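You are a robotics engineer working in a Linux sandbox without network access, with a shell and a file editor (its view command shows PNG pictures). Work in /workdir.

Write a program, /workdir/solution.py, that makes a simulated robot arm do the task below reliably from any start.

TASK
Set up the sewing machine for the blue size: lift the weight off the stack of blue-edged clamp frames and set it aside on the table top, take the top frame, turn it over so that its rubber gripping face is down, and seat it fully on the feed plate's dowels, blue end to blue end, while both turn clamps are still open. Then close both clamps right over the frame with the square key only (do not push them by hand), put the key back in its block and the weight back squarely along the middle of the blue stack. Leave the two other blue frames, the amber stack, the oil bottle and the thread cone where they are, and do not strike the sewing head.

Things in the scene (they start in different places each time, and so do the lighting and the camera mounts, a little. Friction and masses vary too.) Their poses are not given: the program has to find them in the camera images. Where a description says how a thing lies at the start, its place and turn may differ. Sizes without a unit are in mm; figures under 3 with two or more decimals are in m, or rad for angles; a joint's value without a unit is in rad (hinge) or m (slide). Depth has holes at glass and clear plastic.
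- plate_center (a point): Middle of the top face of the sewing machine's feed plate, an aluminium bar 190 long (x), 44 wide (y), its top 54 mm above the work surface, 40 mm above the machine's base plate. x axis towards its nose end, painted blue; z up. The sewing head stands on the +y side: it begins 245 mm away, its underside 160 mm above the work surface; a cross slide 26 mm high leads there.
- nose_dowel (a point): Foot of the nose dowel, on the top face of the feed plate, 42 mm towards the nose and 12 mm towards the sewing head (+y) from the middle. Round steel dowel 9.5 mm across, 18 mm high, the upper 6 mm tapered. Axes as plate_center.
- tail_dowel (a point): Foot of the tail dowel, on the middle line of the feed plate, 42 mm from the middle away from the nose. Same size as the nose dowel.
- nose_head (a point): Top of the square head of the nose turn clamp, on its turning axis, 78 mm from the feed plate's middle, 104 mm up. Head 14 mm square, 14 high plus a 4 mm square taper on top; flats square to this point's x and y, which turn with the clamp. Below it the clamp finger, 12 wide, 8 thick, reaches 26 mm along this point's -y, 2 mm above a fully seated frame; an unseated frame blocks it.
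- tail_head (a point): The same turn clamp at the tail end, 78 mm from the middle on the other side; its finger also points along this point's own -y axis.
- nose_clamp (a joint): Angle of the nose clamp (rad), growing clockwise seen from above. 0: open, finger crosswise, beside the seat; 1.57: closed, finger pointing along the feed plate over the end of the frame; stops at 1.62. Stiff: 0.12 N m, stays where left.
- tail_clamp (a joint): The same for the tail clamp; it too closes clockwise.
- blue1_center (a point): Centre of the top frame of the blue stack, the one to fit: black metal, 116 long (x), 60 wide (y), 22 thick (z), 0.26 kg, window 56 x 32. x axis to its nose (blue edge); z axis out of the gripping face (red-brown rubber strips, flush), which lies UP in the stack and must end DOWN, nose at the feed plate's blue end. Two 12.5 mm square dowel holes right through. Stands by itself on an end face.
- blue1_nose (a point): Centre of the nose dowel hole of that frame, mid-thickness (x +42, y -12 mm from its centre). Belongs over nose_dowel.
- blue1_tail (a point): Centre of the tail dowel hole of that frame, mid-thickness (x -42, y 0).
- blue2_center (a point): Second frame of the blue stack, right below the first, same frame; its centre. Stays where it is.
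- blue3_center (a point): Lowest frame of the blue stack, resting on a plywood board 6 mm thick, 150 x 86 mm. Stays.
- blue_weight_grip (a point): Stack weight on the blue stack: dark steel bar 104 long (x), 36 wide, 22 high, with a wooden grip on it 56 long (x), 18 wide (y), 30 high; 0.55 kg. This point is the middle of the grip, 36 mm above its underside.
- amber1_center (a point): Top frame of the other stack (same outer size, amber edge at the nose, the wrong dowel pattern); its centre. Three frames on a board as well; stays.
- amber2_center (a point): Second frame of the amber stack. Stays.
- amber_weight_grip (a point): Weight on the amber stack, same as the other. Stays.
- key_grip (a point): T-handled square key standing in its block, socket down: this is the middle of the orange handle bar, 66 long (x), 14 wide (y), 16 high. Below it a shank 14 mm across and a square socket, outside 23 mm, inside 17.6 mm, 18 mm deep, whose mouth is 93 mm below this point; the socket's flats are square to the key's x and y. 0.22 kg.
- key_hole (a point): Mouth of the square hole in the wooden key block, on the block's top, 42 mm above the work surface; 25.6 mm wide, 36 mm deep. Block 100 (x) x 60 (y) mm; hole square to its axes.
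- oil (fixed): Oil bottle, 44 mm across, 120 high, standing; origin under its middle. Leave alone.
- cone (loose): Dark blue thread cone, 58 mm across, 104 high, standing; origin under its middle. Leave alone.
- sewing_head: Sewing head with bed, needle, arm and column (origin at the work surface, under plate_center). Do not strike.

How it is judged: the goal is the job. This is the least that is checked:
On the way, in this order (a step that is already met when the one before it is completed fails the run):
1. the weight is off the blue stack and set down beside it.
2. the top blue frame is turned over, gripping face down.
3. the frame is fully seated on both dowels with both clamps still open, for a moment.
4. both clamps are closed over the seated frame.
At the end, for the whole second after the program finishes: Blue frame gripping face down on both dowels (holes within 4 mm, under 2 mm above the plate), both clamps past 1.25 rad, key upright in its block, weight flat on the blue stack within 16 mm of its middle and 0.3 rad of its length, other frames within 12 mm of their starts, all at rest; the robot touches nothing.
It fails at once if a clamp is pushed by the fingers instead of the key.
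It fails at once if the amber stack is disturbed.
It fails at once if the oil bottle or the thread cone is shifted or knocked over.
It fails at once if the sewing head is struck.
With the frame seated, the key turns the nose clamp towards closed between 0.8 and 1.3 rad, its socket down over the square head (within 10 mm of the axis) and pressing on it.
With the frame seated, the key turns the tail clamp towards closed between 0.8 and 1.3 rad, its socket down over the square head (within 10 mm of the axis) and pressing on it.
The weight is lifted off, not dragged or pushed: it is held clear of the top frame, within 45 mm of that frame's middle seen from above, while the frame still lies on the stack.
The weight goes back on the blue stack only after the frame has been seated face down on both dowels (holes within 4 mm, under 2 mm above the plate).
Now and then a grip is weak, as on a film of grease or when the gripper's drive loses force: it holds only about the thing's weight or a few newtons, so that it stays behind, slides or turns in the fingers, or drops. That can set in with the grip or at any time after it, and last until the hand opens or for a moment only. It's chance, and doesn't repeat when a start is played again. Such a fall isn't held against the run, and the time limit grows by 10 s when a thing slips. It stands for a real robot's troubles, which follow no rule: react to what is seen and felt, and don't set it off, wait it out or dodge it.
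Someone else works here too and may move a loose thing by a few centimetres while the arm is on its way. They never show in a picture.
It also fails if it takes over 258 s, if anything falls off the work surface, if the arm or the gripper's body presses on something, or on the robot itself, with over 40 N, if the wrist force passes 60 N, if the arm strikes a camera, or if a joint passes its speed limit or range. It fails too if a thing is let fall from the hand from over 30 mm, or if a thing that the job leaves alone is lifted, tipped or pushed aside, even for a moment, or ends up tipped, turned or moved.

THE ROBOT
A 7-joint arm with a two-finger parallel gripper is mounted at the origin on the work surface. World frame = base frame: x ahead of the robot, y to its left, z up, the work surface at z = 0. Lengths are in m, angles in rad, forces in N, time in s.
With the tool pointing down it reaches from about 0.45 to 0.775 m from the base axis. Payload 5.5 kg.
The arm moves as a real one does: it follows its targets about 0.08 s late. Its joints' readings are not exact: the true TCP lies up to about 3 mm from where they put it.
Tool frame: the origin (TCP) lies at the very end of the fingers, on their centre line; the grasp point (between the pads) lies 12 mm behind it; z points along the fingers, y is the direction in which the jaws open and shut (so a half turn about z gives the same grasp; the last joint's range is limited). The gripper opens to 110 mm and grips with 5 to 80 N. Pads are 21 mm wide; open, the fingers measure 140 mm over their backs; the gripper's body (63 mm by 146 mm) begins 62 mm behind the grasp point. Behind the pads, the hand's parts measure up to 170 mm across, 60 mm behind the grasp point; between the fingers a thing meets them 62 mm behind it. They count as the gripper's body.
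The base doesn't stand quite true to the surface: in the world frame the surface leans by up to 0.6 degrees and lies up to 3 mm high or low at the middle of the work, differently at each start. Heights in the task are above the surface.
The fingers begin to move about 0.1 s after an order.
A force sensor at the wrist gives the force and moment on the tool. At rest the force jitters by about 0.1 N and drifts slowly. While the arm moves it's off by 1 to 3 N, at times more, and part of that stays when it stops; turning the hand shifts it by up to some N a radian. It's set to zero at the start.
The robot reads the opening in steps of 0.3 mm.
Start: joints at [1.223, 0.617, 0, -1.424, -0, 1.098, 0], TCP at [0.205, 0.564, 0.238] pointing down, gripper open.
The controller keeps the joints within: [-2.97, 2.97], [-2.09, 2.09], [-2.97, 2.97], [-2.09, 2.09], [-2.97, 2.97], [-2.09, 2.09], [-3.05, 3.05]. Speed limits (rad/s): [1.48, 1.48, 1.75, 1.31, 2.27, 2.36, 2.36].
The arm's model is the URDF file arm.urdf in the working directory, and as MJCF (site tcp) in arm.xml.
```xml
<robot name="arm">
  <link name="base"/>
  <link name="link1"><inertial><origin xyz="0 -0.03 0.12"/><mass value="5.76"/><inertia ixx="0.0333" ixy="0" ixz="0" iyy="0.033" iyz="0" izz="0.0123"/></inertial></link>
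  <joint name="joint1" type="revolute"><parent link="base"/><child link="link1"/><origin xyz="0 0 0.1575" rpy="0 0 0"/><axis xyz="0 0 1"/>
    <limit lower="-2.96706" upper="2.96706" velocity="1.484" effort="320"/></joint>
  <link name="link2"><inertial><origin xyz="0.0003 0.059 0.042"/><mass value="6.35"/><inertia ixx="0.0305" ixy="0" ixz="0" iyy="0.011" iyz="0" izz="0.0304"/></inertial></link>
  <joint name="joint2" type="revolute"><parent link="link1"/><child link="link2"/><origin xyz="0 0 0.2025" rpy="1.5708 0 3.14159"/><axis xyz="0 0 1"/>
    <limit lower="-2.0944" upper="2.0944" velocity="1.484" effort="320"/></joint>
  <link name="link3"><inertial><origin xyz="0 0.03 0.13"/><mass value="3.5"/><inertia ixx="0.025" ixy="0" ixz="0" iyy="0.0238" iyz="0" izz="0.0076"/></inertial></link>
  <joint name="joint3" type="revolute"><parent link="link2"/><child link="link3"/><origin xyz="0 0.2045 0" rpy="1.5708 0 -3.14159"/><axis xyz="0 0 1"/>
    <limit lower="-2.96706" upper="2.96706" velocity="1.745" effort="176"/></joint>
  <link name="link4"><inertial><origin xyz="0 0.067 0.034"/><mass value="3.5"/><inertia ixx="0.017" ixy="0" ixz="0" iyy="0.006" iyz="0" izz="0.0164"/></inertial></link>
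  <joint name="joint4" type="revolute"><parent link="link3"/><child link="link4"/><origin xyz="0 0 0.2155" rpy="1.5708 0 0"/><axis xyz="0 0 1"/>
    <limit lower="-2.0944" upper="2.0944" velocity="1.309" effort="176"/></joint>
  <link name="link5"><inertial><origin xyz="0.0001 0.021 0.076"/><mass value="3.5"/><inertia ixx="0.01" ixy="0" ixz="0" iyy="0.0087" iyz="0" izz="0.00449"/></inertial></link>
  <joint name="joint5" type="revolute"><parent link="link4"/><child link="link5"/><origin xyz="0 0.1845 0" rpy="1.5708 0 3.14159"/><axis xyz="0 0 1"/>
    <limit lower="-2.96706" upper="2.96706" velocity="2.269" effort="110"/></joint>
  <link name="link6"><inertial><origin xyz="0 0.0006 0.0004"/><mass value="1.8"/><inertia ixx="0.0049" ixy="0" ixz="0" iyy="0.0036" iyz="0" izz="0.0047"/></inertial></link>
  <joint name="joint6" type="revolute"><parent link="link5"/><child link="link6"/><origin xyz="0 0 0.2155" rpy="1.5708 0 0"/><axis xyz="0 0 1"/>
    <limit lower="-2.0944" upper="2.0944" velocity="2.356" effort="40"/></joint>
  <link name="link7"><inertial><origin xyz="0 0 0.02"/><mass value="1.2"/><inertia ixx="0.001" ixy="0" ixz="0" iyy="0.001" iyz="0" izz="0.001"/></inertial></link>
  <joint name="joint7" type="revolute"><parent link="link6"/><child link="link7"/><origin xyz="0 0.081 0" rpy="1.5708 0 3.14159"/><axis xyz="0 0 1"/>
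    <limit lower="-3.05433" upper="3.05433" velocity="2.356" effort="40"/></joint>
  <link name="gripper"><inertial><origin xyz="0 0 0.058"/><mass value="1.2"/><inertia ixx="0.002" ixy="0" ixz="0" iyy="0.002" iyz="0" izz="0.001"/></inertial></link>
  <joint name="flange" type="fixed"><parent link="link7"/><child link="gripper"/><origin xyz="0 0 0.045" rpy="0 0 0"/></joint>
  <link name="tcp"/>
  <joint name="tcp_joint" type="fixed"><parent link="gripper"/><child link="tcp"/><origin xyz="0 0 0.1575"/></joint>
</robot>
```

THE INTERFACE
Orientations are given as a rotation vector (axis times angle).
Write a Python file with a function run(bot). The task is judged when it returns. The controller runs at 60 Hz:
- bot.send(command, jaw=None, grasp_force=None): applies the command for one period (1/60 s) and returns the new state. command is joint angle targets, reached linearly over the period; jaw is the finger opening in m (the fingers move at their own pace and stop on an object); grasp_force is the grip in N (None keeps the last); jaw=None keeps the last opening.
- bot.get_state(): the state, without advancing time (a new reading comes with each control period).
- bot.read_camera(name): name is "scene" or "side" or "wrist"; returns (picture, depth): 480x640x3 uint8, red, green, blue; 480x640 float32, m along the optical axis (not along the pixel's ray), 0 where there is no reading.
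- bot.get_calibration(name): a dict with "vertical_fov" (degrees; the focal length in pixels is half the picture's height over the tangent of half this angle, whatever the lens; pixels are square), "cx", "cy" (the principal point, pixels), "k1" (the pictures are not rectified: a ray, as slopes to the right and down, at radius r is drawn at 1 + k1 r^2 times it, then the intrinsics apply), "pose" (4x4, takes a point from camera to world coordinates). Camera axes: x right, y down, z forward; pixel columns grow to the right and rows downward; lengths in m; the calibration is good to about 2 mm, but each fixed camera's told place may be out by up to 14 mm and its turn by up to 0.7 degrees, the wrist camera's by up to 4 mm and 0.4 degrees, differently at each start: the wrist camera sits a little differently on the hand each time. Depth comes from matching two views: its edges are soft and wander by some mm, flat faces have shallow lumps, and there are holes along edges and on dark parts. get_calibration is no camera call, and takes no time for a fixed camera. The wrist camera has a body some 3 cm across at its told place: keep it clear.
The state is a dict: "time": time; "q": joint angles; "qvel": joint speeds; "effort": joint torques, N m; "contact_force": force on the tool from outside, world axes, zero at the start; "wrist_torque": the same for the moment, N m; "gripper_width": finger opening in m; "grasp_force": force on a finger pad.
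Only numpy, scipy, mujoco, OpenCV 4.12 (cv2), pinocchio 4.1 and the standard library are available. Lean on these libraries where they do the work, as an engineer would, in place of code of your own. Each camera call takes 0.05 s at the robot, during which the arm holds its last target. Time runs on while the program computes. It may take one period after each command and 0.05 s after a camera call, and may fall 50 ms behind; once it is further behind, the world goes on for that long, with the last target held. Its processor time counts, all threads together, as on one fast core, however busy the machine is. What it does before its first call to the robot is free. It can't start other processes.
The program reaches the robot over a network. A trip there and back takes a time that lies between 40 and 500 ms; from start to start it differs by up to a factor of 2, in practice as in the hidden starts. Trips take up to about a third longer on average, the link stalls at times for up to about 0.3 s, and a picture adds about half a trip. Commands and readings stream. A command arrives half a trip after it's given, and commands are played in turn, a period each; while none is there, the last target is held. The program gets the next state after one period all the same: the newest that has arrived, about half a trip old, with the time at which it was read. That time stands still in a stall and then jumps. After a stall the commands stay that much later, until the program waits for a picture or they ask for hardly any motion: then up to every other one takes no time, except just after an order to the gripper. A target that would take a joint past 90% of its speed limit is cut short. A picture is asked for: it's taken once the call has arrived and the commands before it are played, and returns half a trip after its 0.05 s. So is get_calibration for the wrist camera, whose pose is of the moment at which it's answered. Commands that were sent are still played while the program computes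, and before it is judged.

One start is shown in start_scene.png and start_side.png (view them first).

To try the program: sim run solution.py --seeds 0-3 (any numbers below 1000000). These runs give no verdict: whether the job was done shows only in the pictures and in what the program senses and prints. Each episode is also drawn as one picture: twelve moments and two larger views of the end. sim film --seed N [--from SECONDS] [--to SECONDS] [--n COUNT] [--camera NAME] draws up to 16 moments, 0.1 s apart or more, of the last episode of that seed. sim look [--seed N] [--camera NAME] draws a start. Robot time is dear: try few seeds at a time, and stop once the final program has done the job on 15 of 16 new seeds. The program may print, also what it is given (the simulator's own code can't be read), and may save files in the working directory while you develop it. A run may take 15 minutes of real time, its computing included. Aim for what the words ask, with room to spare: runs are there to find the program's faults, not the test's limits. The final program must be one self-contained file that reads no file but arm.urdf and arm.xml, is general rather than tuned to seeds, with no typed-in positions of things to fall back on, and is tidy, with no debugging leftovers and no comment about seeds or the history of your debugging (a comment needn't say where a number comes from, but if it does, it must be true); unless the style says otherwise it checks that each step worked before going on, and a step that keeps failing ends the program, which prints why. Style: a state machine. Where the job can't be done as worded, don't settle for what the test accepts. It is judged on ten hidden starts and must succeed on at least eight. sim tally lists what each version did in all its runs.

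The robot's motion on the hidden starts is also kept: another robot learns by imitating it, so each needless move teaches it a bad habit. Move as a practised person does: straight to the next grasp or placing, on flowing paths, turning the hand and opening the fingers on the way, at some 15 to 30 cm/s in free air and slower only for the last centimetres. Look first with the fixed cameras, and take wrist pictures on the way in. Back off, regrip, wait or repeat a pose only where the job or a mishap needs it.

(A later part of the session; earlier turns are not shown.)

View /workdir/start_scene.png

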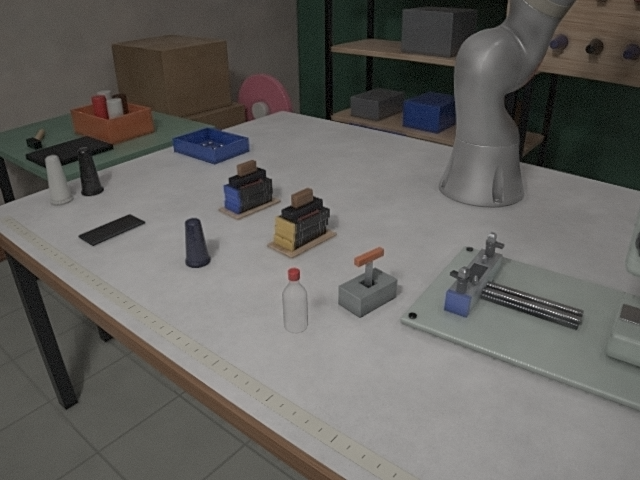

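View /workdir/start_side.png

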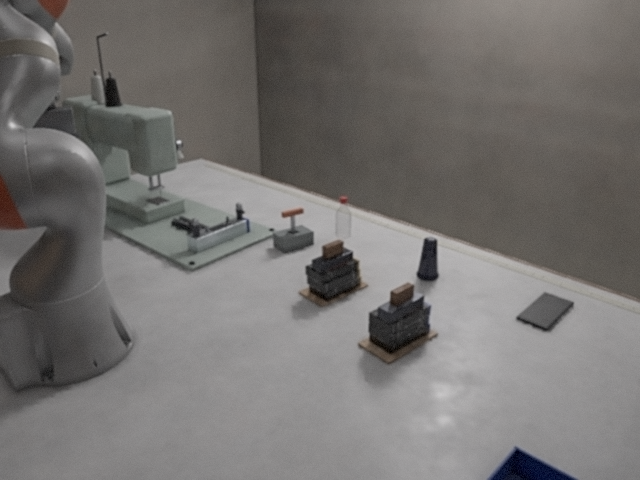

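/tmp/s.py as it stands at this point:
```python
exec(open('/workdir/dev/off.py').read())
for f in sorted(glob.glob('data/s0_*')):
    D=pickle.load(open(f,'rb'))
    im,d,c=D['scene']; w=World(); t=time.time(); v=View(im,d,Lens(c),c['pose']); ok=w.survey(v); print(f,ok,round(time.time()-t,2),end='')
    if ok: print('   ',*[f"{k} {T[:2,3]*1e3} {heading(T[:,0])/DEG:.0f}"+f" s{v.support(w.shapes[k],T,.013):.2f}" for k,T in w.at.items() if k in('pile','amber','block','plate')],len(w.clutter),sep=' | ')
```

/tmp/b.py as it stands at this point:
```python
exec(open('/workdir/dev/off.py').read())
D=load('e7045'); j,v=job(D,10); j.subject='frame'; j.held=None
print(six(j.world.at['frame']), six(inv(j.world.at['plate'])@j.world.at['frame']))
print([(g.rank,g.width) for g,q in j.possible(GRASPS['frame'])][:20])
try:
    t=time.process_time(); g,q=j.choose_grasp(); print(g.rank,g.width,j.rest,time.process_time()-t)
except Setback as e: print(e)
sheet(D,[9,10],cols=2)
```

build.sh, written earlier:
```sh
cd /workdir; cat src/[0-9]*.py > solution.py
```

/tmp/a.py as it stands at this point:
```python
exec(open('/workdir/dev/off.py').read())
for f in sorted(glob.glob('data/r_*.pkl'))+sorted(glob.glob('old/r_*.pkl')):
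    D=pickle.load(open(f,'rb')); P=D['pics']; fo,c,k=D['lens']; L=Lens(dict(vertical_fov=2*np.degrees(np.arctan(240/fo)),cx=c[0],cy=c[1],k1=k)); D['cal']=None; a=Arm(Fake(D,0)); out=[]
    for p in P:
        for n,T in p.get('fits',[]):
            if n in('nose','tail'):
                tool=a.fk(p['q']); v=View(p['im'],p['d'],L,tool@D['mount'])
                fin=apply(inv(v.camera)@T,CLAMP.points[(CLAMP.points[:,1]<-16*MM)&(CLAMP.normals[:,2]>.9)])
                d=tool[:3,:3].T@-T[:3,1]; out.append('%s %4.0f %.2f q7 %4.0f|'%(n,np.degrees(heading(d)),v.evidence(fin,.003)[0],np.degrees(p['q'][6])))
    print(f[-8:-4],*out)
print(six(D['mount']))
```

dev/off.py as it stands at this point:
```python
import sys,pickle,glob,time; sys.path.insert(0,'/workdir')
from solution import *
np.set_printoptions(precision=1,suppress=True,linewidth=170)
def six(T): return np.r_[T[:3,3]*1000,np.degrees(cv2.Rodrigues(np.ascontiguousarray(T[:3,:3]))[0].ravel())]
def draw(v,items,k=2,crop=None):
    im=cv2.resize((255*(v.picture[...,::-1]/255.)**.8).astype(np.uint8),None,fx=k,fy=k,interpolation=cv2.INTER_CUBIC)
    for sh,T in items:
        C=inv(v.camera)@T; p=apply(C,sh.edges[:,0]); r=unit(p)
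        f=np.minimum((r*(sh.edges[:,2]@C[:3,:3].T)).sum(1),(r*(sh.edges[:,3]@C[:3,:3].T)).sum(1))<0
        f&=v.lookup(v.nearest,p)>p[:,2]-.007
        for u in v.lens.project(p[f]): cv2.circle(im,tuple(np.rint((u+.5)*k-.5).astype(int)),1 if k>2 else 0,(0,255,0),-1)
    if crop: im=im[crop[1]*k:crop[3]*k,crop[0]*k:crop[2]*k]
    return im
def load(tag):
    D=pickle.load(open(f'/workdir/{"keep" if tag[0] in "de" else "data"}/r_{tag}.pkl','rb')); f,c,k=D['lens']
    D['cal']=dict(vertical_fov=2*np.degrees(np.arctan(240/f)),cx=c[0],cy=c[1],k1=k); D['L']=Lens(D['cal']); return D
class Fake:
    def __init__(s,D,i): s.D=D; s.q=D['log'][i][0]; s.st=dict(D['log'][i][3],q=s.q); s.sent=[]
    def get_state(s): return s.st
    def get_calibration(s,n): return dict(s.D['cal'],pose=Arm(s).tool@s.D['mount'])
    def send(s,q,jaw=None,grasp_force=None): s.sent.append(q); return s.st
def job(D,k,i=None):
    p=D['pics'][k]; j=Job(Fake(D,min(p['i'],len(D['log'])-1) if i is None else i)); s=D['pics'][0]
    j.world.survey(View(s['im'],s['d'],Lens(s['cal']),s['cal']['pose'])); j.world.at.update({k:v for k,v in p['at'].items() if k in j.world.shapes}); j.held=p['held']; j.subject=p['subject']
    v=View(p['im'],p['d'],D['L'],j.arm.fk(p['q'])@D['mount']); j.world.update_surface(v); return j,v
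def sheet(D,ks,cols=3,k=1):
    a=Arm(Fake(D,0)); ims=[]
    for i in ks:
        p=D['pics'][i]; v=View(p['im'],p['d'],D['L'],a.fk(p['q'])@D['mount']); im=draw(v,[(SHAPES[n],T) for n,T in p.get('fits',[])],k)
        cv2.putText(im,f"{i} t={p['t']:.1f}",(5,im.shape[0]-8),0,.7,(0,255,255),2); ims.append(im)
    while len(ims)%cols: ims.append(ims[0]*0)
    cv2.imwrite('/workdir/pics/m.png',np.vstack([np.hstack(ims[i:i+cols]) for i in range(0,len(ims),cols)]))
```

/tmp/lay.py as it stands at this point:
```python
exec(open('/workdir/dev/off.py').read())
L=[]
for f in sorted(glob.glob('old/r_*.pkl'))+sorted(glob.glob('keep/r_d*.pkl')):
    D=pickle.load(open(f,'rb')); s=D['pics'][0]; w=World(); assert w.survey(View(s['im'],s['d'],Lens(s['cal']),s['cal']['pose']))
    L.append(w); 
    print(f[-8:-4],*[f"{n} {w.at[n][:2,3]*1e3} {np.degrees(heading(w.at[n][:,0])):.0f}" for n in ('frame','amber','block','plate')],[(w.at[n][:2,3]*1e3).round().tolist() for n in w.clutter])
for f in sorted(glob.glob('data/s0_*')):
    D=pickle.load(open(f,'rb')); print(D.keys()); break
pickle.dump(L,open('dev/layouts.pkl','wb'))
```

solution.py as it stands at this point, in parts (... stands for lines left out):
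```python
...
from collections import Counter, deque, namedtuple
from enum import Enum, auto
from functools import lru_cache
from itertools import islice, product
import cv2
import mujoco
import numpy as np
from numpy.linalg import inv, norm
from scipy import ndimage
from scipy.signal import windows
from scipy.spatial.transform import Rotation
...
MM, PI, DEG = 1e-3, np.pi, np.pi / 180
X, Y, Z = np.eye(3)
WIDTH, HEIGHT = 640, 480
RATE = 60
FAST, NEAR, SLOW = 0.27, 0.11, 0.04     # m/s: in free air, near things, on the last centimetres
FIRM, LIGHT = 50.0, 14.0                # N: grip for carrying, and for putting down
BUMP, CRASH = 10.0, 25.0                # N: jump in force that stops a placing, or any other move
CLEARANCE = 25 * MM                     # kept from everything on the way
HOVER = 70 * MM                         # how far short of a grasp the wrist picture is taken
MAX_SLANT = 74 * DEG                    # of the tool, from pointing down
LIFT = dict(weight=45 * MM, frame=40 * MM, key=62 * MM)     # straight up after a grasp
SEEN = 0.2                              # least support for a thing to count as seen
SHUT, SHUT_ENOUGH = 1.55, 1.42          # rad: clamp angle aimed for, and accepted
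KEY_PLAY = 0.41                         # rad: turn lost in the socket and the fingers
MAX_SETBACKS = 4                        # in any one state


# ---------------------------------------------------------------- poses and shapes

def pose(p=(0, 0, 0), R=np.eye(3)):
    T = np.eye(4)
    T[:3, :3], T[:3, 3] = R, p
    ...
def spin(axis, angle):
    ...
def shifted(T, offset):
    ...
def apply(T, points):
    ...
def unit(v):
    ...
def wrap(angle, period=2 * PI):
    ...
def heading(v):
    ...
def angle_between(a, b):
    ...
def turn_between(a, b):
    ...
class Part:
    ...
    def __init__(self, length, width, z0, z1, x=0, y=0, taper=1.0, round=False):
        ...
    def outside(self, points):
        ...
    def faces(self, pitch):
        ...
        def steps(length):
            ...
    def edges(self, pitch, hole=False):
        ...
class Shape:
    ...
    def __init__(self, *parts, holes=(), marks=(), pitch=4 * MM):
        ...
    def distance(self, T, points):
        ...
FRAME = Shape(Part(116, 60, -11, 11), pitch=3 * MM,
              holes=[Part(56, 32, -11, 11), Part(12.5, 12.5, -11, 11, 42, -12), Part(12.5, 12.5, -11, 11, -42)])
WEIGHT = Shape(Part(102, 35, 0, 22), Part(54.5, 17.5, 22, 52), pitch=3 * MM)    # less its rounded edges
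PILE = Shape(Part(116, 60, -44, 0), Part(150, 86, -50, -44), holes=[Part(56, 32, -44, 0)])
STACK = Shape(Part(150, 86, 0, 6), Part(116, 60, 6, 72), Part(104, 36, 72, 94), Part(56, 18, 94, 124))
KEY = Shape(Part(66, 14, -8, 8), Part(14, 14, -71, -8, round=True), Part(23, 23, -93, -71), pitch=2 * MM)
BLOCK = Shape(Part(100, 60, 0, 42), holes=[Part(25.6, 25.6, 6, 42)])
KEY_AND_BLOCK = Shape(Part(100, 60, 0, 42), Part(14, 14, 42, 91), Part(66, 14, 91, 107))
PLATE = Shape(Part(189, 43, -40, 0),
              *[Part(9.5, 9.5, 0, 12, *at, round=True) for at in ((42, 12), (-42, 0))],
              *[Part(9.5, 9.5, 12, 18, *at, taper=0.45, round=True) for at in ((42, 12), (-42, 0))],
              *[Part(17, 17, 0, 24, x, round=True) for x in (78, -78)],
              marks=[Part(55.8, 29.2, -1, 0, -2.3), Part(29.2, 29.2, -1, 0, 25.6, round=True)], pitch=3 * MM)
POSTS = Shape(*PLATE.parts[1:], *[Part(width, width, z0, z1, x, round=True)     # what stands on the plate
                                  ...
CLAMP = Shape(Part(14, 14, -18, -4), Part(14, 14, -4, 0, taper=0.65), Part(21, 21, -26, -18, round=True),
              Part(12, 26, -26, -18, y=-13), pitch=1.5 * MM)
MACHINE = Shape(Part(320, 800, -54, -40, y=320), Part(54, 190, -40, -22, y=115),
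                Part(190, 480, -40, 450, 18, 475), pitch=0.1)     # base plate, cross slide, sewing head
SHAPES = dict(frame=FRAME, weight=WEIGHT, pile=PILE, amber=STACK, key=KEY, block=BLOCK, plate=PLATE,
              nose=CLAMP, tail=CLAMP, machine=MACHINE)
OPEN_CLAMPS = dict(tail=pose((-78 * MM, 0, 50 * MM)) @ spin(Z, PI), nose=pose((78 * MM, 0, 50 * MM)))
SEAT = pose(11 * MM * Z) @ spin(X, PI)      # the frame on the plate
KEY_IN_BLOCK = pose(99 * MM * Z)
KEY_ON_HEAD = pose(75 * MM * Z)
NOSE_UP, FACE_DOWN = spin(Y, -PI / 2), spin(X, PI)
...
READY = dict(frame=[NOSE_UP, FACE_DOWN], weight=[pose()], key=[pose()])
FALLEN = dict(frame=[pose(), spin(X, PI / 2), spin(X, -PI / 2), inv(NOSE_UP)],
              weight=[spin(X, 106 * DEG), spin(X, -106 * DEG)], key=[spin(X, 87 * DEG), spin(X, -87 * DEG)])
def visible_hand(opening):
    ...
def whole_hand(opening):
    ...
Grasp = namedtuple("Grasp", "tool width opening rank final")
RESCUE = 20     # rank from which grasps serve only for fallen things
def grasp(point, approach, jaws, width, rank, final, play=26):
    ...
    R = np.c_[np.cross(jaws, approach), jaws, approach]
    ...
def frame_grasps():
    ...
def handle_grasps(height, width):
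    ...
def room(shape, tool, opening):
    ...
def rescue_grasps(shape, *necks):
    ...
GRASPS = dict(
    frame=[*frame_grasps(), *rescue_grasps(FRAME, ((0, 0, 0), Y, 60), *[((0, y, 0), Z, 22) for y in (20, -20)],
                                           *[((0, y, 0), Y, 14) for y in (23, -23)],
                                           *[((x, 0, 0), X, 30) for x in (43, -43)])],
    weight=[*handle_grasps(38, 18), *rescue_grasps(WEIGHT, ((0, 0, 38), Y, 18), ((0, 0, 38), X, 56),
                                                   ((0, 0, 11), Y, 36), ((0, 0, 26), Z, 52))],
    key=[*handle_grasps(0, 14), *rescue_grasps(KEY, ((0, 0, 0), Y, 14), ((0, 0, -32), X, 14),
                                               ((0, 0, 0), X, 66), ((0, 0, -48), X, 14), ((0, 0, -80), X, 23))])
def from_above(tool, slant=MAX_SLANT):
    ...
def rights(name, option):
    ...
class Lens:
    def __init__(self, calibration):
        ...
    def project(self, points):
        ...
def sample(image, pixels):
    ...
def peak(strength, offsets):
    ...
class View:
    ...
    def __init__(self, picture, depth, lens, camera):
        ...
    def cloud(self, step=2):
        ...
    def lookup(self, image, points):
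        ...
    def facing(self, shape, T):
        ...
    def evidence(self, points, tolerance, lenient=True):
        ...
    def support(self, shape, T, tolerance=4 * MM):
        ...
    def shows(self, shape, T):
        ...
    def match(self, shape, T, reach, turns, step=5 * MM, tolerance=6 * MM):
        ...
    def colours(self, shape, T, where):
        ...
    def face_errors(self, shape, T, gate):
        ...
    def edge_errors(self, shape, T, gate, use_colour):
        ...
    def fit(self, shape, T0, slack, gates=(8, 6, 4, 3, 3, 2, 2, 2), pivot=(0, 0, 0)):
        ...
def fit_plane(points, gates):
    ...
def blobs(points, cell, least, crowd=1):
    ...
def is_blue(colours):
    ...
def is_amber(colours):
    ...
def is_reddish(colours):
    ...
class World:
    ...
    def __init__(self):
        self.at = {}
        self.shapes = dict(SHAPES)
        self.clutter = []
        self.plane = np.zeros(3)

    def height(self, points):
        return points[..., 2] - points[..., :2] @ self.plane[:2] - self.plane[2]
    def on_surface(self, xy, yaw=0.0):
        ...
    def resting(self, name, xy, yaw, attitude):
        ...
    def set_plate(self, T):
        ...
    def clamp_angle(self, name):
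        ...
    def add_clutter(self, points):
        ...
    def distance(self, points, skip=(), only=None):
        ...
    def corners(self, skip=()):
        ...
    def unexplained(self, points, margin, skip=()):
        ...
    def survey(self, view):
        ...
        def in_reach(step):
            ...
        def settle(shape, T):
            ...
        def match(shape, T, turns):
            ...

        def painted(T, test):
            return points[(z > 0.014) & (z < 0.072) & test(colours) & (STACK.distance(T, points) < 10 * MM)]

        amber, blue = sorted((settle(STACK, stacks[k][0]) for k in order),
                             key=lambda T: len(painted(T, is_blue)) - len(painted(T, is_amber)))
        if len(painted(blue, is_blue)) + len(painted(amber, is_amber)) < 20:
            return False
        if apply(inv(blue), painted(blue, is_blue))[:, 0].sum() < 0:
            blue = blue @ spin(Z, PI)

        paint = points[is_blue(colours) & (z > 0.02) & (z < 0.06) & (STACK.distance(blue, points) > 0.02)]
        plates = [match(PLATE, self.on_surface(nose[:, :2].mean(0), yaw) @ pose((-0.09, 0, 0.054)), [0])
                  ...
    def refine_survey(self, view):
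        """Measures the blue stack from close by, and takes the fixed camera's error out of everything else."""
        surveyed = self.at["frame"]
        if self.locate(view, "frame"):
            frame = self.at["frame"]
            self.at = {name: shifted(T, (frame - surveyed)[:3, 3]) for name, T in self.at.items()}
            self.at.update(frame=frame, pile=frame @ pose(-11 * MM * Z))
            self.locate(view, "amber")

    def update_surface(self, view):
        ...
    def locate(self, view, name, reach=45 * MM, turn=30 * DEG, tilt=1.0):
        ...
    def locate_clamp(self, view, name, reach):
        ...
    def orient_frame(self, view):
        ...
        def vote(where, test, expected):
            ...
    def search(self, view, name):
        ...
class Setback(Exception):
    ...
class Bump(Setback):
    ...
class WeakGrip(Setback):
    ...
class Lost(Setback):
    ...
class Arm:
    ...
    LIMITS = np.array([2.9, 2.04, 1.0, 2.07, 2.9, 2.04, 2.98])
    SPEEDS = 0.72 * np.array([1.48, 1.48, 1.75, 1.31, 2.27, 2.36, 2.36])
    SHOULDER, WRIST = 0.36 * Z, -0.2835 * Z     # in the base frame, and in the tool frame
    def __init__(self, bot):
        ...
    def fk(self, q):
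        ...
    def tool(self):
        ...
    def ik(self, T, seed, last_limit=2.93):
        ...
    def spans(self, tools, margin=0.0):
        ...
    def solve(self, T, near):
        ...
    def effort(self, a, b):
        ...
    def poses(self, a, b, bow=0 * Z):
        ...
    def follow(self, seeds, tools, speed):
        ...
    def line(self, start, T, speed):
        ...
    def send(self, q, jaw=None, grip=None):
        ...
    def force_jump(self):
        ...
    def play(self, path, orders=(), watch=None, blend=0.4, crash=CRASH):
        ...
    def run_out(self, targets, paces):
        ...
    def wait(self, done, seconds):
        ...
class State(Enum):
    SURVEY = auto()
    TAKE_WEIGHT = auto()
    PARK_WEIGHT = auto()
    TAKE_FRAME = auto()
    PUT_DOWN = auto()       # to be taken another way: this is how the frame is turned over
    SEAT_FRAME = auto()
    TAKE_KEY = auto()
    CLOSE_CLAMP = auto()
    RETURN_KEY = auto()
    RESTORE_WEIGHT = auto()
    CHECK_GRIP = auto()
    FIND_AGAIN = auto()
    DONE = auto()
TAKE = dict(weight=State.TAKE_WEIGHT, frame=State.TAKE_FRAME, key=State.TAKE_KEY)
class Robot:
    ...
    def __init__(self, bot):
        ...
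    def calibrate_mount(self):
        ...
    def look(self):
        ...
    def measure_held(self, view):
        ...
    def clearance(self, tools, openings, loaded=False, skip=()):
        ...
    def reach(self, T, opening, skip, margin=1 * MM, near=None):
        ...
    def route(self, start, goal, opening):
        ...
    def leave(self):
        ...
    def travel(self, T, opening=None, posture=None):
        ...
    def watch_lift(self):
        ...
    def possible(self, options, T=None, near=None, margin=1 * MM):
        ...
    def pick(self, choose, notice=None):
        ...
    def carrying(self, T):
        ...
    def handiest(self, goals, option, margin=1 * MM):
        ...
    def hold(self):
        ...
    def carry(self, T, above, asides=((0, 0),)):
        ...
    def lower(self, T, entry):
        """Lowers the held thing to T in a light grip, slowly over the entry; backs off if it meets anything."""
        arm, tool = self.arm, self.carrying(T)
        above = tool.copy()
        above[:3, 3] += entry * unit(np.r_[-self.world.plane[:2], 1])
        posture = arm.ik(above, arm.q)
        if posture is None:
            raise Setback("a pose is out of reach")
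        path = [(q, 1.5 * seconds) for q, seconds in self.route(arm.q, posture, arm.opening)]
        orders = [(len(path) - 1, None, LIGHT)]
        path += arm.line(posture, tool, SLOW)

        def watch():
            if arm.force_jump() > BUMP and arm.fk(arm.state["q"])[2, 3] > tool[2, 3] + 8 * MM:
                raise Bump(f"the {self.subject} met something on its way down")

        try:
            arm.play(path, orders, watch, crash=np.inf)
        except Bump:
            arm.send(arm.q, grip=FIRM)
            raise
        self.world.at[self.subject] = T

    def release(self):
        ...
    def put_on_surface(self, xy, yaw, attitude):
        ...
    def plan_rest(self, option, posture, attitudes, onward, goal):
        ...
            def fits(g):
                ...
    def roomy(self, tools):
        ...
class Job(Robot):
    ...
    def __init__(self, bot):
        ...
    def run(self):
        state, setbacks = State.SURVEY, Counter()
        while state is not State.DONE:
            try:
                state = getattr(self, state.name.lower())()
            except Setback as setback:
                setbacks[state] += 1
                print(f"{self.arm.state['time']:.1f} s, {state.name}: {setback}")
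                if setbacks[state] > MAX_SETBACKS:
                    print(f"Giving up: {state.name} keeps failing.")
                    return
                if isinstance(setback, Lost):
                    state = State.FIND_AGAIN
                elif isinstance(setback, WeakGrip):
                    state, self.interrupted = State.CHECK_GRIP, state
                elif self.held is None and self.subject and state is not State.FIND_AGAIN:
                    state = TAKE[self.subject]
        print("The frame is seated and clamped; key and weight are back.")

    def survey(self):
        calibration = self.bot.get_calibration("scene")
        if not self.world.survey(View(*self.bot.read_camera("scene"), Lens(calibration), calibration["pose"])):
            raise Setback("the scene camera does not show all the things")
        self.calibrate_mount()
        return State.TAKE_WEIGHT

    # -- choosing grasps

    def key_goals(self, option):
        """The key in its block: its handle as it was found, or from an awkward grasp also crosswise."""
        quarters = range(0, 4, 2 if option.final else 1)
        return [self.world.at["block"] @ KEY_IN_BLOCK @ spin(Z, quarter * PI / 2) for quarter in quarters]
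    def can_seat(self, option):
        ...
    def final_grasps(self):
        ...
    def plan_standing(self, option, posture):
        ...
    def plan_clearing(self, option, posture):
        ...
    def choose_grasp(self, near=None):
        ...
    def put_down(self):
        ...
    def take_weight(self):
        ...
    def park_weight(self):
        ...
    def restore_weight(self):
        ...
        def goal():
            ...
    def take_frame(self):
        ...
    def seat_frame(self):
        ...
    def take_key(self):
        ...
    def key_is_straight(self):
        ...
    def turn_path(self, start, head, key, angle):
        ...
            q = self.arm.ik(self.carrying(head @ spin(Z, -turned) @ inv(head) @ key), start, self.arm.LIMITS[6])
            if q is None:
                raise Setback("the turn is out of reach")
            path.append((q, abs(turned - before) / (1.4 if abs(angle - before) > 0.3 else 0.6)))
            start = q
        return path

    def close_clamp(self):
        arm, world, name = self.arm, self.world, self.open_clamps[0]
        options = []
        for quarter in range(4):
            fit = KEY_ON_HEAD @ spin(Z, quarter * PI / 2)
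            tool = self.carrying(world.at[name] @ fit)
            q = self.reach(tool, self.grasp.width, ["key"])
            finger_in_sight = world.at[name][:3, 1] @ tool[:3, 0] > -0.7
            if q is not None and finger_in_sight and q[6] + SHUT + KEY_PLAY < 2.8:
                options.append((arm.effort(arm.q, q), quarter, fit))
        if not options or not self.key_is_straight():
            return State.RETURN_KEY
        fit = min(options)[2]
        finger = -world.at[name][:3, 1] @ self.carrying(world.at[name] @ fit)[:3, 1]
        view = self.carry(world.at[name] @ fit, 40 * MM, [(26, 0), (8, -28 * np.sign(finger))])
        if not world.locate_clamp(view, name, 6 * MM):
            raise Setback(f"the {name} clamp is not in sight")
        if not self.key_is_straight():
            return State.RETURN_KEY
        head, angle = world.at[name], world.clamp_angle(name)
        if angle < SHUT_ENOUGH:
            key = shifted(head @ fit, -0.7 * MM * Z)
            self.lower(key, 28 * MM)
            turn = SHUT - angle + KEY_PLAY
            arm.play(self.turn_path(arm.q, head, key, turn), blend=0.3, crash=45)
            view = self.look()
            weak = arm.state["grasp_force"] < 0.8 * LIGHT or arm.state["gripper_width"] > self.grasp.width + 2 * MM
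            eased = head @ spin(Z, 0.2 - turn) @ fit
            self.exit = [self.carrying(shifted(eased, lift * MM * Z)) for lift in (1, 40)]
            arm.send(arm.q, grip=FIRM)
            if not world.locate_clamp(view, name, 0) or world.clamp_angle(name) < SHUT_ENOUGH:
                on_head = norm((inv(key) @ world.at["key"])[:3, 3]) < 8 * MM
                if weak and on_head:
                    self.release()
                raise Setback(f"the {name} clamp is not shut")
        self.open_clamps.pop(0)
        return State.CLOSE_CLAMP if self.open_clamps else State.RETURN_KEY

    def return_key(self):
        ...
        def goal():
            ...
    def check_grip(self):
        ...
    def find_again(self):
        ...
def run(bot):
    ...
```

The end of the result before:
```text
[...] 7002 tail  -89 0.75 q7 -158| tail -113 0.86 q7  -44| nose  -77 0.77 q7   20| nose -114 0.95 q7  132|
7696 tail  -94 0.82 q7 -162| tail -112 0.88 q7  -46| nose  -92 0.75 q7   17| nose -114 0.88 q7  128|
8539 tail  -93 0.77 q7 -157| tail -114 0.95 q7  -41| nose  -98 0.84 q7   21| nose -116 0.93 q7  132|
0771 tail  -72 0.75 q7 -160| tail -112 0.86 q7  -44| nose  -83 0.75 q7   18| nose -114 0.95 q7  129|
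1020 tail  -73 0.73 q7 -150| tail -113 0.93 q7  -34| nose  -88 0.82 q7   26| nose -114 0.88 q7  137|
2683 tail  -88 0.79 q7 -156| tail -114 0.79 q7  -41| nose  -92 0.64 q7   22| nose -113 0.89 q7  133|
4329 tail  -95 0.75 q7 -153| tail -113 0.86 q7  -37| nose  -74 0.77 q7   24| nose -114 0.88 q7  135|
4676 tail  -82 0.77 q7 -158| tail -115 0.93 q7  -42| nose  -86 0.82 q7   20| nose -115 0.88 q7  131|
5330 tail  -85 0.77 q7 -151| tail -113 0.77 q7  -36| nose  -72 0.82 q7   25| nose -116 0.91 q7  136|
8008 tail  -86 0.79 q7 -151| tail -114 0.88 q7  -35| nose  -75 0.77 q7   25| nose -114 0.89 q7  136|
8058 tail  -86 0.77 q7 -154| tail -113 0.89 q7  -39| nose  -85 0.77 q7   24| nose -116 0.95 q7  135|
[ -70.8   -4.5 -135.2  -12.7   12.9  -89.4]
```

```bash
cd /workdir && python3 - <<'E'
exec(open('/workdir/dev/ed.py').read())
between('60','    def close_clamp(self):','        if not world.locate_clamp(view, name, 6 * MM):','''    def socket_fits(self, name):
        """The ways to put the key on a clamp's head that leave room to turn, best first. The clamp's finger
        should stay in sight: along the tool's +x the hand hides it, and along +y a finger does after the turn."""
        arm, head, found = self.arm, self.world.at[name], []
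        for quarter in range(4):
            fit = KEY_ON_HEAD @ spin(Z, quarter * PI / 2)
            tool = self.carrying(head @ fit)
            q, finger = self.reach(tool, self.grasp.width, ["key"]), -head[:3, 1] @ tool[:3, :3]
            if q is not None and finger[0] < 0.7 and q[6] + SHUT + KEY_PLAY < 2.8:
                found.append((finger[1] > 0.7, arm.effort(arm.q, q), fit))
        return [fit for *_, fit in sorted(found, key=lambda option: option[:2])]

    def close_clamp(self):
        arm, world, name = self.arm, self.world, self.open_clamps[0]
        fits = self.socket_fits(name)
        if not fits or not self.key_is_straight():
            return State.RETURN_KEY
        fit = fits[0]
        finger = -world.at[name][:3, 1] @ self.carrying(world.at[name] @ fit)[:3, 1]
        view = self.carry(world.at[name] @ fit, 40 * MM, [(26, 0), (8, -28 * np.sign(finger))])
''')
E
bash dev/build.sh; OMP_NUM_THREADS=1 python3 dev/dry.py 500 560; sim film --seed 22 --n 16 | tail -1
```

```text
Counter({(0, 0, 0, 0, 0): 49, (0, 1, 0, 0, 0): 8, (0, 8, 0, 0, 0): 3})
time [49.6 51.8 54.4] cpu [0.8 1.1] swivel [28. 46. 55.] speed 0.72
picture: /workdir/pics/part_0_22.png
```

View /workdir/pics/part_0_22.png

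```bash
cd /workdir && cat > /tmp/a.py <<'E'
exec(open('/workdir/dev/off.py').read())
D=load('7696'); a=Arm(Fake(D,0)); L=D['log']; t=np.array([l[3]['time'] for l in L]); Q=np.array([l[3]['q'] for l in L]); P=np.array([a.fk(q)[:3,3] for q in Q])
C=np.array([a.fk(l[0])[:3,3] for l in L]); v=np.r_[0,norm(np.diff(C,axis=0),axis=1)*60]
im=np.full((700,1800,3),255,np.uint8); x=(t/t[-1]*1780+10)
def pl(y,c): cv2.polylines(im,[np.int32(np.c_[x,y])],False,c)
pl(200-v*500,(255,0,0)); [cv2.line(im,(0,int(200-s*500)),(1800,int(200-s*500)),(200,200,200)) for s in (0,.15,.3)]
pl(420-P[:,2]*800,(0,128,0)); pl(560-np.degrees(Q[:,6])*.7,(0,0,255)); pl(560-np.degrees(Q[:,2])*.7,(0,160,255)); pl(560-np.degrees(Q[:,4])*.7,(160,0,160))
for p in D['pics']: cv2.line(im,(int(p['t']/t[-1]*1780+10),0),(int(p['t']/t[-1]*1780+10),15),(0,0,0))
for s in range(0,55,5): cv2.putText(im,str(s),(int(s/t[-1]*1780+10),695),0,.5,(0,0,0))
cv2.imwrite('pics/m.png',im)
E
python3 /tmp/a.py
```

View /workdir/pics/m.png

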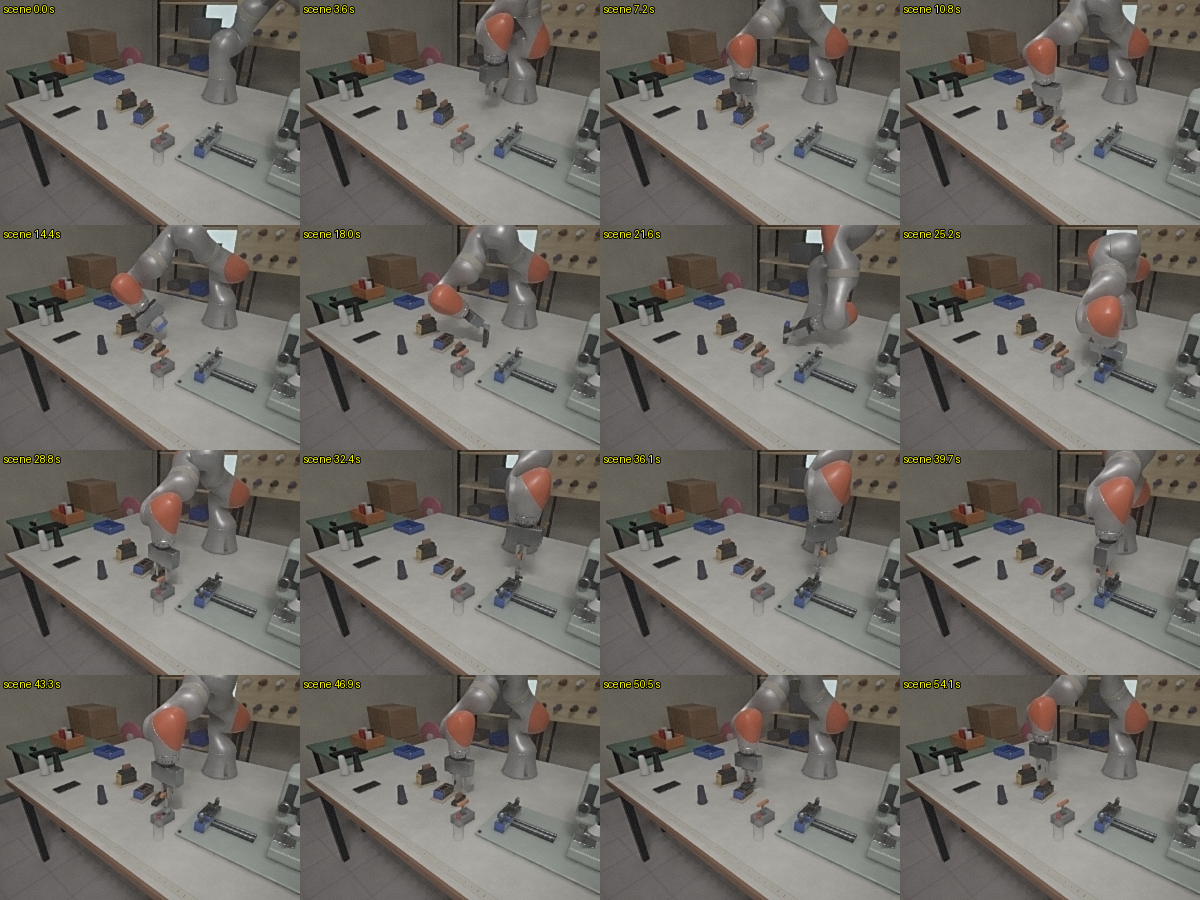

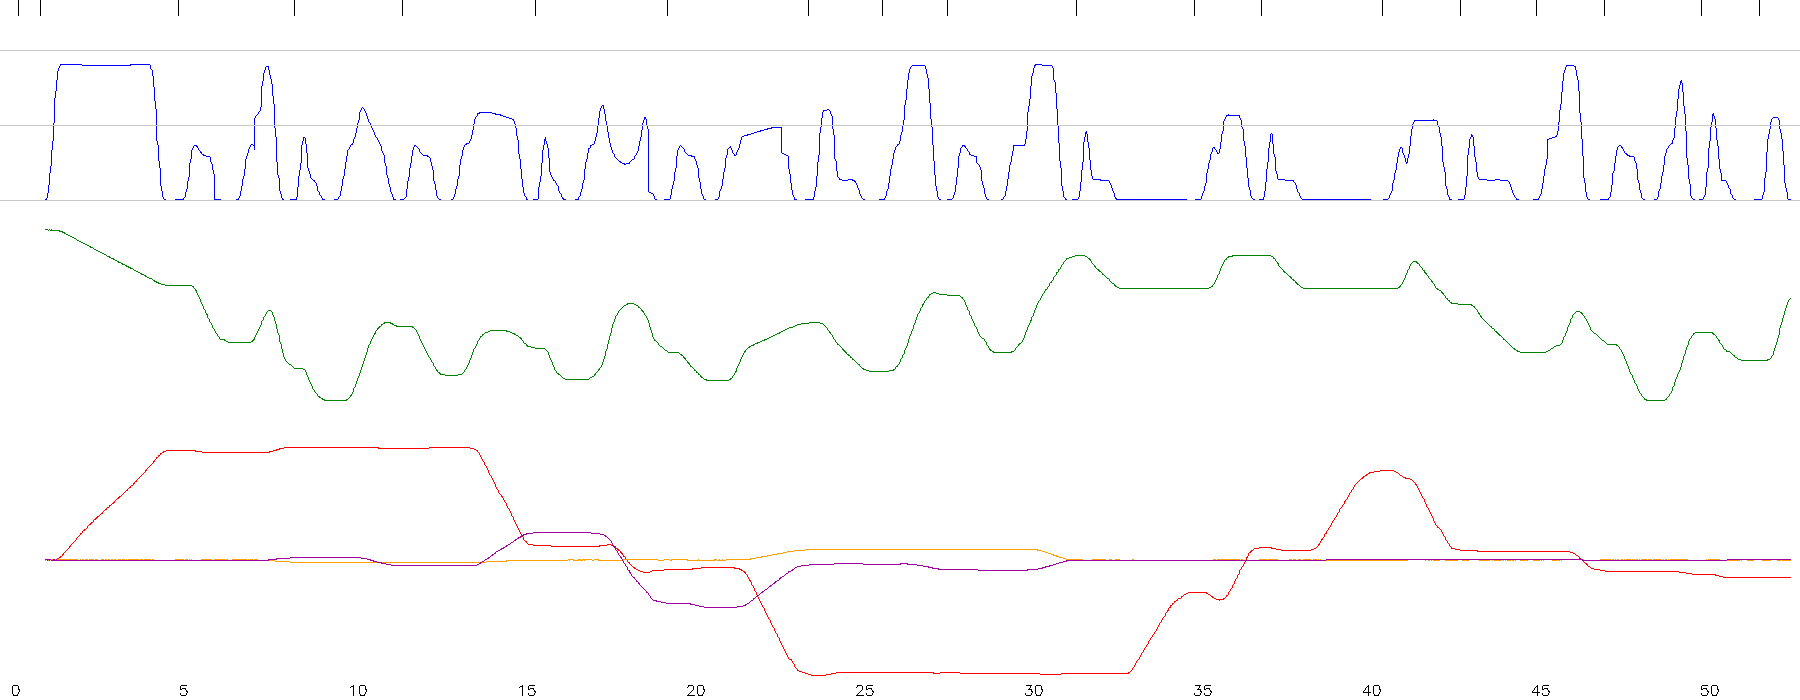

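```bash
cd /workdir && python3 - <<'E'
exec(open('/workdir/dev/ed.py').read())
sub('00','MAX_SETBACKS = 4                        # in any one state\n','MAX_SETBACKS, MAX_VISITS = 4, 10        # in, and to, any one state\n')
between('60','        state, setbacks = State.SURVEY, Counter()','                if isinstance(setback, Lost):','''        state, visits, setbacks = State.SURVEY, Counter(), Counter()
        while state is not State.DONE:
            visits[state] += 1
            if visits[state] > MAX_VISITS:
                print(f"Giving up: the job keeps coming back to {state.name} without getting on.")
                return
            try:
                state = getattr(self, state.name.lower())()
            except Setback as setback:
                setbacks[state] += 1
                print(f"{self.arm.state['time']:.1f} s, {state.name}: {setback}")
                if setbacks[state] > MAX_SETBACKS:
                    print(f"Giving up: {state.name} keeps failing: {setback}.")
                    return
''')
sub('60','''        if posture is None:
            raise Setback("a pose is out of reach")
        path = [(q, 1.5''','''        if posture is None:
            raise Setback("a pose is out of reach")
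        if self.clearance(tool[None], [self.grasp.width], skip=[self.subject])[0] < 0.5 * MM:
            raise Setback(f"there is no room for the hand to put the {self.subject} down")
        path = [(q, 1.5''')
sub('40','''        self.plane = np.zeros(3)

''','''        self.plane = np.zeros(3)
        self.refined = False

''')
sub('40','''        if self.locate(view, "frame"):
            frame = self.at["frame"]
''','''        if not self.refined and self.locate(view, "frame"):
            frame, self.refined = self.at["frame"], True
''')
E
bash dev/build.sh; sed -i "s/D\['scene'\]/D['side']/" /tmp/s.py; python3 /tmp/s.py; sed -i "s/D\['side'\]/D['scene']/" /tmp/s.py; python3 /tmp/s.py;  OMP_NUM_THREADS=1 python3 dev/dry.py 600 680
```

```text
data/s0_0_1331.pkl False 0.16data/s0_1_1334.pkl True 0.28    | amber [ 547.2 -158.2] -23 s0.70 | pile [ 501. -372.] -14 s0.69 | block [600.9  29.7] -21 s0.78 | plate [529.1 242.6] -4 s0.84 | 2
data/s0_2_1335.pkl True 0.28    | amber [ 584.7 -157.5] 12 s0.78 | pile [ 473.3 -415.7] -22 s0.67 | block [620.2  -4.6] 21 s0.76 | plate [459.2 217. ] 0 s0.83 | 2
data/s0_3_1330.pkl False 0.14data/s0_4_1913.pkl False 0.15data/s0_5_1914.pkl False 0.15data/s0_6_1910.pkl True 0.27    | amber [ 547.6 -216.2] -3 s0.69 | pile [ 540.4 -371.7] -13 s0.68 | block [598.1  -0.6] 26 s0.84 | plate [562.  228.3] -6 s0.83 | 2
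data/s0_7_1919.pkl False 0.23data/s0_0_1331.pkl True 0.54    | amber [ 538.5 -228.4] -5 s0.74 | pile [ 466.5 -394.4] -1 s0.50 | block [688.4  42.4] -16 s0.93 | plate [574.5 205.1] 6 s0.81 | 4
data/s0_1_1334.pkl True 0.37    | amber [ 534.  -168.3] -23 s0.75 | pile [ 490.8 -380.1] -17 s0.66 | block [590.   20.4] -20 s0.76 | plate [521.7 234.6] -6 s0.85 | 4
data/s0_2_1335.pkl True 0.37    | amber [ 581.8 -164.1] 13 s0.76 | pile [ 471.1 -420.6] -21 s0.67 | block [614.6 -10.2] 23 s0.77 | plate [457.6 211. ] 1 s0.82 | 4
data/s0_3_1330.pkl True 0.33    | amber [ 620.9 -156.5] -31 s0.74 | pile [ 457.7 -376.5] 13 s0.61 | block [652.4  27.8] -19 s0.90 | plate [583.5 221.7] -6 s0.87 | 4
data/s0_4_1913.pkl True 0.35    | amber [ 504.6 -357.6] 11 s0.64 | pile [ 550.2 -189.5] -10 s0.68 | block [703.5  50.3] -19 s0.95 | plate [590.4 236.3] -2 s0.86 | 4
data/s0_5_1914.pkl True 0.33    | amber [ 558.6 -384.7] 34 s0.53 | pile [ 643.9 -194. ] -0 s0.66 | block [691.6 -43.2] 16 s0.89 | plate [500.8 243.9] -1 s0.84 | 4
data/s0_6_1910.pkl True 0.34    | amber [ 550.8 -220.5] -3 s0.76 | pile [ 541.7 -372.6] -14 s0.55 | block [604.7  -2.5] 25 s0.64 | plate [568.6 227.9] -5 s0.87 | 4
data/s0_7_1919.pkl True 0.33    | amber [ 545.6 -190.5] -18 s0.75 | pile [ 483.9 -374.3] 6 s0.59 | block [697.5 -17.9] -3 s0.85 | plate [534. 221.] -4 s0.88 | 4
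(606, 14, [0, 0, 6, 0, 0], 49.6, 1.1, 24, 0.72, '15.0 s, TAKE_FRAME: there is no free path\n')
(647, 15, [0, 3, 0, 0, 0, 0], 60.2, 1.0, 54, 0.72, '')
(677, 14, [0, 0, 6, 0, 0], 50.0, 0.7, 3, 0.72, '14.5 s, TAKE_FRAME: there is no free path\n')
Counter({(0, 0, 0, 0, 0): 60, (0, 1, 0, 0, 0): 13, (0, 0, 6, 0, 0): 3, (0, 8, 0, 0, 0): 3, (0, 3, 0, 0, 0, 0): 1})
time [49.6 51.6 60.2] cpu [0.7 1.5] swivel [30.5 52.1 57. ] speed 0.72
```

```bash
cd /workdir && python3 - <<'E'
exec(open('/workdir/dev/ed.py').read())
between('60','    def survey(self):','        self.calibrate_mount()','''    def survey(self):
        for camera in ("scene", "side"):
            calibration = self.bot.get_calibration(camera)
            if self.world.survey(View(*self.bot.read_camera(camera), Lens(calibration), calibration["pose"])):
                break
        else:
            raise Setback("neither fixed camera shows all the things")
''')
E
bash dev/build.sh; cat > /tmp/a.py <<'E'
exec(open('/workdir/dev/off.py').read())
src=open('solution.py').read().replace("        if len(painted(blue, is_blue)) + len","        print('blue b/a',len(painted(blue,is_blue)),len(painted(blue,is_amber)),'amber b/a',len(painted(amber,is_blue)),len(painted(amber,is_amber)),'stacks',np.round([s for _,s in stacks],2)*100,'keys',np.round([s for _,s in keys],2)*100,'white',white)\n        if len(painted(blue, is_blue)) + len")
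exec(src)
for f in sorted(glob.glob('data/r_*.pkl'))+sorted(glob.glob('old/r_*.pkl'))+sorted(glob.glob('keep/r_d*.pkl')):
    s=pickle.load(open(f,'rb'))['pics'][0]; World().survey(View(s['im'],s['d'],Lens(s['cal']),s['cal']['pose']))
E
python3 /tmp/a.py
cat > /tmp/b.py <<'E'
import sys; sys.argv=['x']; __name__='x'
exec(open('/workdir/dev/dry.py').read())
orig=Robot.route
def route(s,start,goal,opening):
    try: return orig(s,start,goal,opening)
    except Setback:
        print('frame',six(s.world.at['frame']),'\n',np.degrees(start),'\n',np.degrees(goal),file=sys.stderr)
        outward = unit((s.arm.fk(start) + s.arm.fk(goal))[:3, 3] * (1, 1, 0))
        for up in (.045,.07,.1,.14):
          for out in (0,.03,.07,-.03):
            seeds,tools=s.arm.poses(start,goal,up*Z+out*outward); c=s.clearance(tools,[opening])
            print(up,out,s.arm.spans(tools).all(),(c*1e3).round().astype(int)[::2],s.arm.follow(seeds,tools,FAST) is not None,file=sys.stderr)
        raise
Robot.route=route
dry(606); dry(677)
E
python3 /tmp/b.py
```

```text
blue b/a 341 0 amber b/a 0 460 stacks [ 68.  64. -60. -44.] keys [ 69. -48.] white [146.4 142.7 136.1]
blue b/a 477 0 amber b/a 0 365 stacks [ 74.  48. -50. -47.] keys [ 72. -53.] white [146.7 144.9 138.1]
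blue b/a 304 0 amber b/a 0 520 stacks [ 70.  65. -56. -57.] keys [ 52. -47.] white [148.7 148.8 145. ]
blue b/a 498 5 amber b/a 0 545 stacks [ 74.  52. -57. -54.] keys [ 65. -55.] white [146.8 141.5 139.4]
blue b/a 329 0 amber b/a 0 598 stacks [ 75. -47.  49. -51.] keys [ 46. -44.] white [148.9 144.6 139.6]
blue b/a 261 0 amber b/a 0 511 stacks [ 68.  48. -49. -49.] keys [ 49. -60.] white [153.6 150.6 147.7]
blue b/a 553 0 amber b/a 0 294 stacks [ 61.  68. -54. -54.] keys [ 54. -53.] white [148.9 147.2 141.8]
blue b/a 284 0 amber b/a 0 323 stacks [ 77.  37. -52. -45.] keys [ 68. -49.] white [151.8 149.1 147.2]
blue b/a 482 0 amber b/a 0 267 stacks [ 74.  42. -45. -45.] keys [ 62. -49.] white [145.4 142.2 139.8]
blue b/a 248 0 amber b/a 0 627 stacks [ 64.  47. -53. -49.] keys [ 40. -39.] white [154.5 154.2 152.9]
blue b/a 516 0 amber b/a 0 319 stacks [ 74.  58. -57. -50.] keys [ 47. -49.] white [151.5 150.2 147.8]
blue b/a 419 0 amber b/a 0 346 stacks [ 76.  67. -66. -48.] keys [ 59. -58.] white [147.  144.2 140.5]
blue b/a 445 0 amber b/a 0 474 stacks [ 71.  54. -56. -46.] keys [ 66. -48.] white [144.3 143.1 137.9]
blue b/a 508 0 amber b/a 9 419 stacks [ 69.  49. -54. -52.] keys [ 60. -55.] white [147.1 145.1 144.8]
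blue b/a 352 0 amber b/a 0 289 stacks [ 66.  41. -57. -46.] keys [ 59. -53.] white [150.6 146.4 142.6]
blue b/a 216 0 amber b/a 0 372 stacks [ 67.  57. -55. -49.] keys [ 51. -56.] white [141.4 141.4 137. ]
blue b/a 583 0 amber b/a 0 294 stacks [ 64.  70. -51. -48.] keys [ 47. -52.] white [159.9 156.6 150.3]
blue b/a 551 0 amber b/a 0 491 stacks [ 71.  39. -57. -49.] keys [ 72. -51.] white [146.8 143.3 141.4]
blue b/a 468 0 amber b/a 0 375 stacks [ 70. -47.  65. -52.] keys [ 72. -51.] white [149.3 146.  141.6]
blue b/a 489 0 amber b/a 0 16 stacks [ 72.  59. -60. -44.] keys [ 59. -47.] white [151.3 150.9 144.9]
frame [459.9  -8.   58.   68.5 -69.8  68.5] 
 [-32.4  59.3   0.  -94.3  49.7  75.7  23.1] 
 [ 34.5  64.2   0.  -87.9 -50.   87.3 -22.4]
0.045 0 True [ 23  16   6  13  17   4 -11   1  -8] True
0.045 0.03 True [ 23  18  19  28  19  24 -11  -1  -8] True
0.045 0.07 True [23 21 19 14 34 20 -3 -3 -8] False
0.045 -0.03 True [23 13  0 11 17  4 -6  3 -8] True
0.07 0 True [23 16 11 26 34 27  6  9 -8] True
0.07 0.03 True [23 18 25 36 35 37  6  7 -8] True
0.07 0.07 True [23 21 22 33 50 40 11  6 -8] False
0.07 -0.03 True [23 13  3 26 35 27  9 11 -8] True
0.1 0 True [23 17 26 51 62 55 28 19 -8] True
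0.1 0.03 True [23 19 31 53 62 62 47 13  9] True
0.1 0.07 True [23 21 35 48 65 66 65 38  9  8] False
0.1 -0.03 True [23 15 20 46 62 58 43 23 10] True
0.14 0 True [ 23  21  37  68  92 100  95  77  39  22  -8] True
0.14 0.03 True [ 23  22  38  68  91 100 100  89  51  26  12] False
0.14 0.07 True [ 23  23  42  67  88 105 101 100  71  28  20  -8] False
0.14 -0.03 True [ 23  20  33  63  88 100  98  85  53  27  12] True
frame [419.7  14.7  58.   55.8 -76.9  55.8] 
 [ -37.2   53.8    0.  -114.8   65.2   64.3   12. ] 
 [ 32.1  67.8   0.  -77.8 -37.4  97.2 -21.4]
0.045 0 True [23 15  8 16  8  1 -4  0 -8] True
0.045 0.03 True [23 17 18 22  7 21 -7 -2 -8] True
0.045 0.07 True [23 19 15  9 14 29 -7 -4 -8] True
0.045 -0.03 True [23 14  0  8 12  0  5  2 -8] True
0.07 0 True [23 15 12 32 27 21 10  8 -8] True
0.07 0.03 True [23 17 24 27 23 31  8  7 -8] True
0.07 0.07 True [23 19 20 19 36 50  8  6 -8] False
0.07 -0.03 True [23 14  5 27 35 20 16 10 -8] True
0.1 0 True [23 17 29 52 54 48 29 19 -8] True
0.1 0.03 True [23 19 32 45 51 55 48 14  5] True
0.1 0.07 True [23 20 27 36 51 70 74 35  9  4] False
0.1 -0.03 True [23 16 23 50 60 51 38 24  7] True
0.14 0 True [23 22 39 71 87 93 86 74 40 24 -8] True
0.14 0.03 True [23 22 39 64 82 90 92 84 51 26  8] False
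0.14 0.07 True [ 23  22  36  58  77  92 105 101  68  28  19  -8] False
0.14 -0.03 True [23 21 35 67 89 95 91 78 55 33  8] True
```

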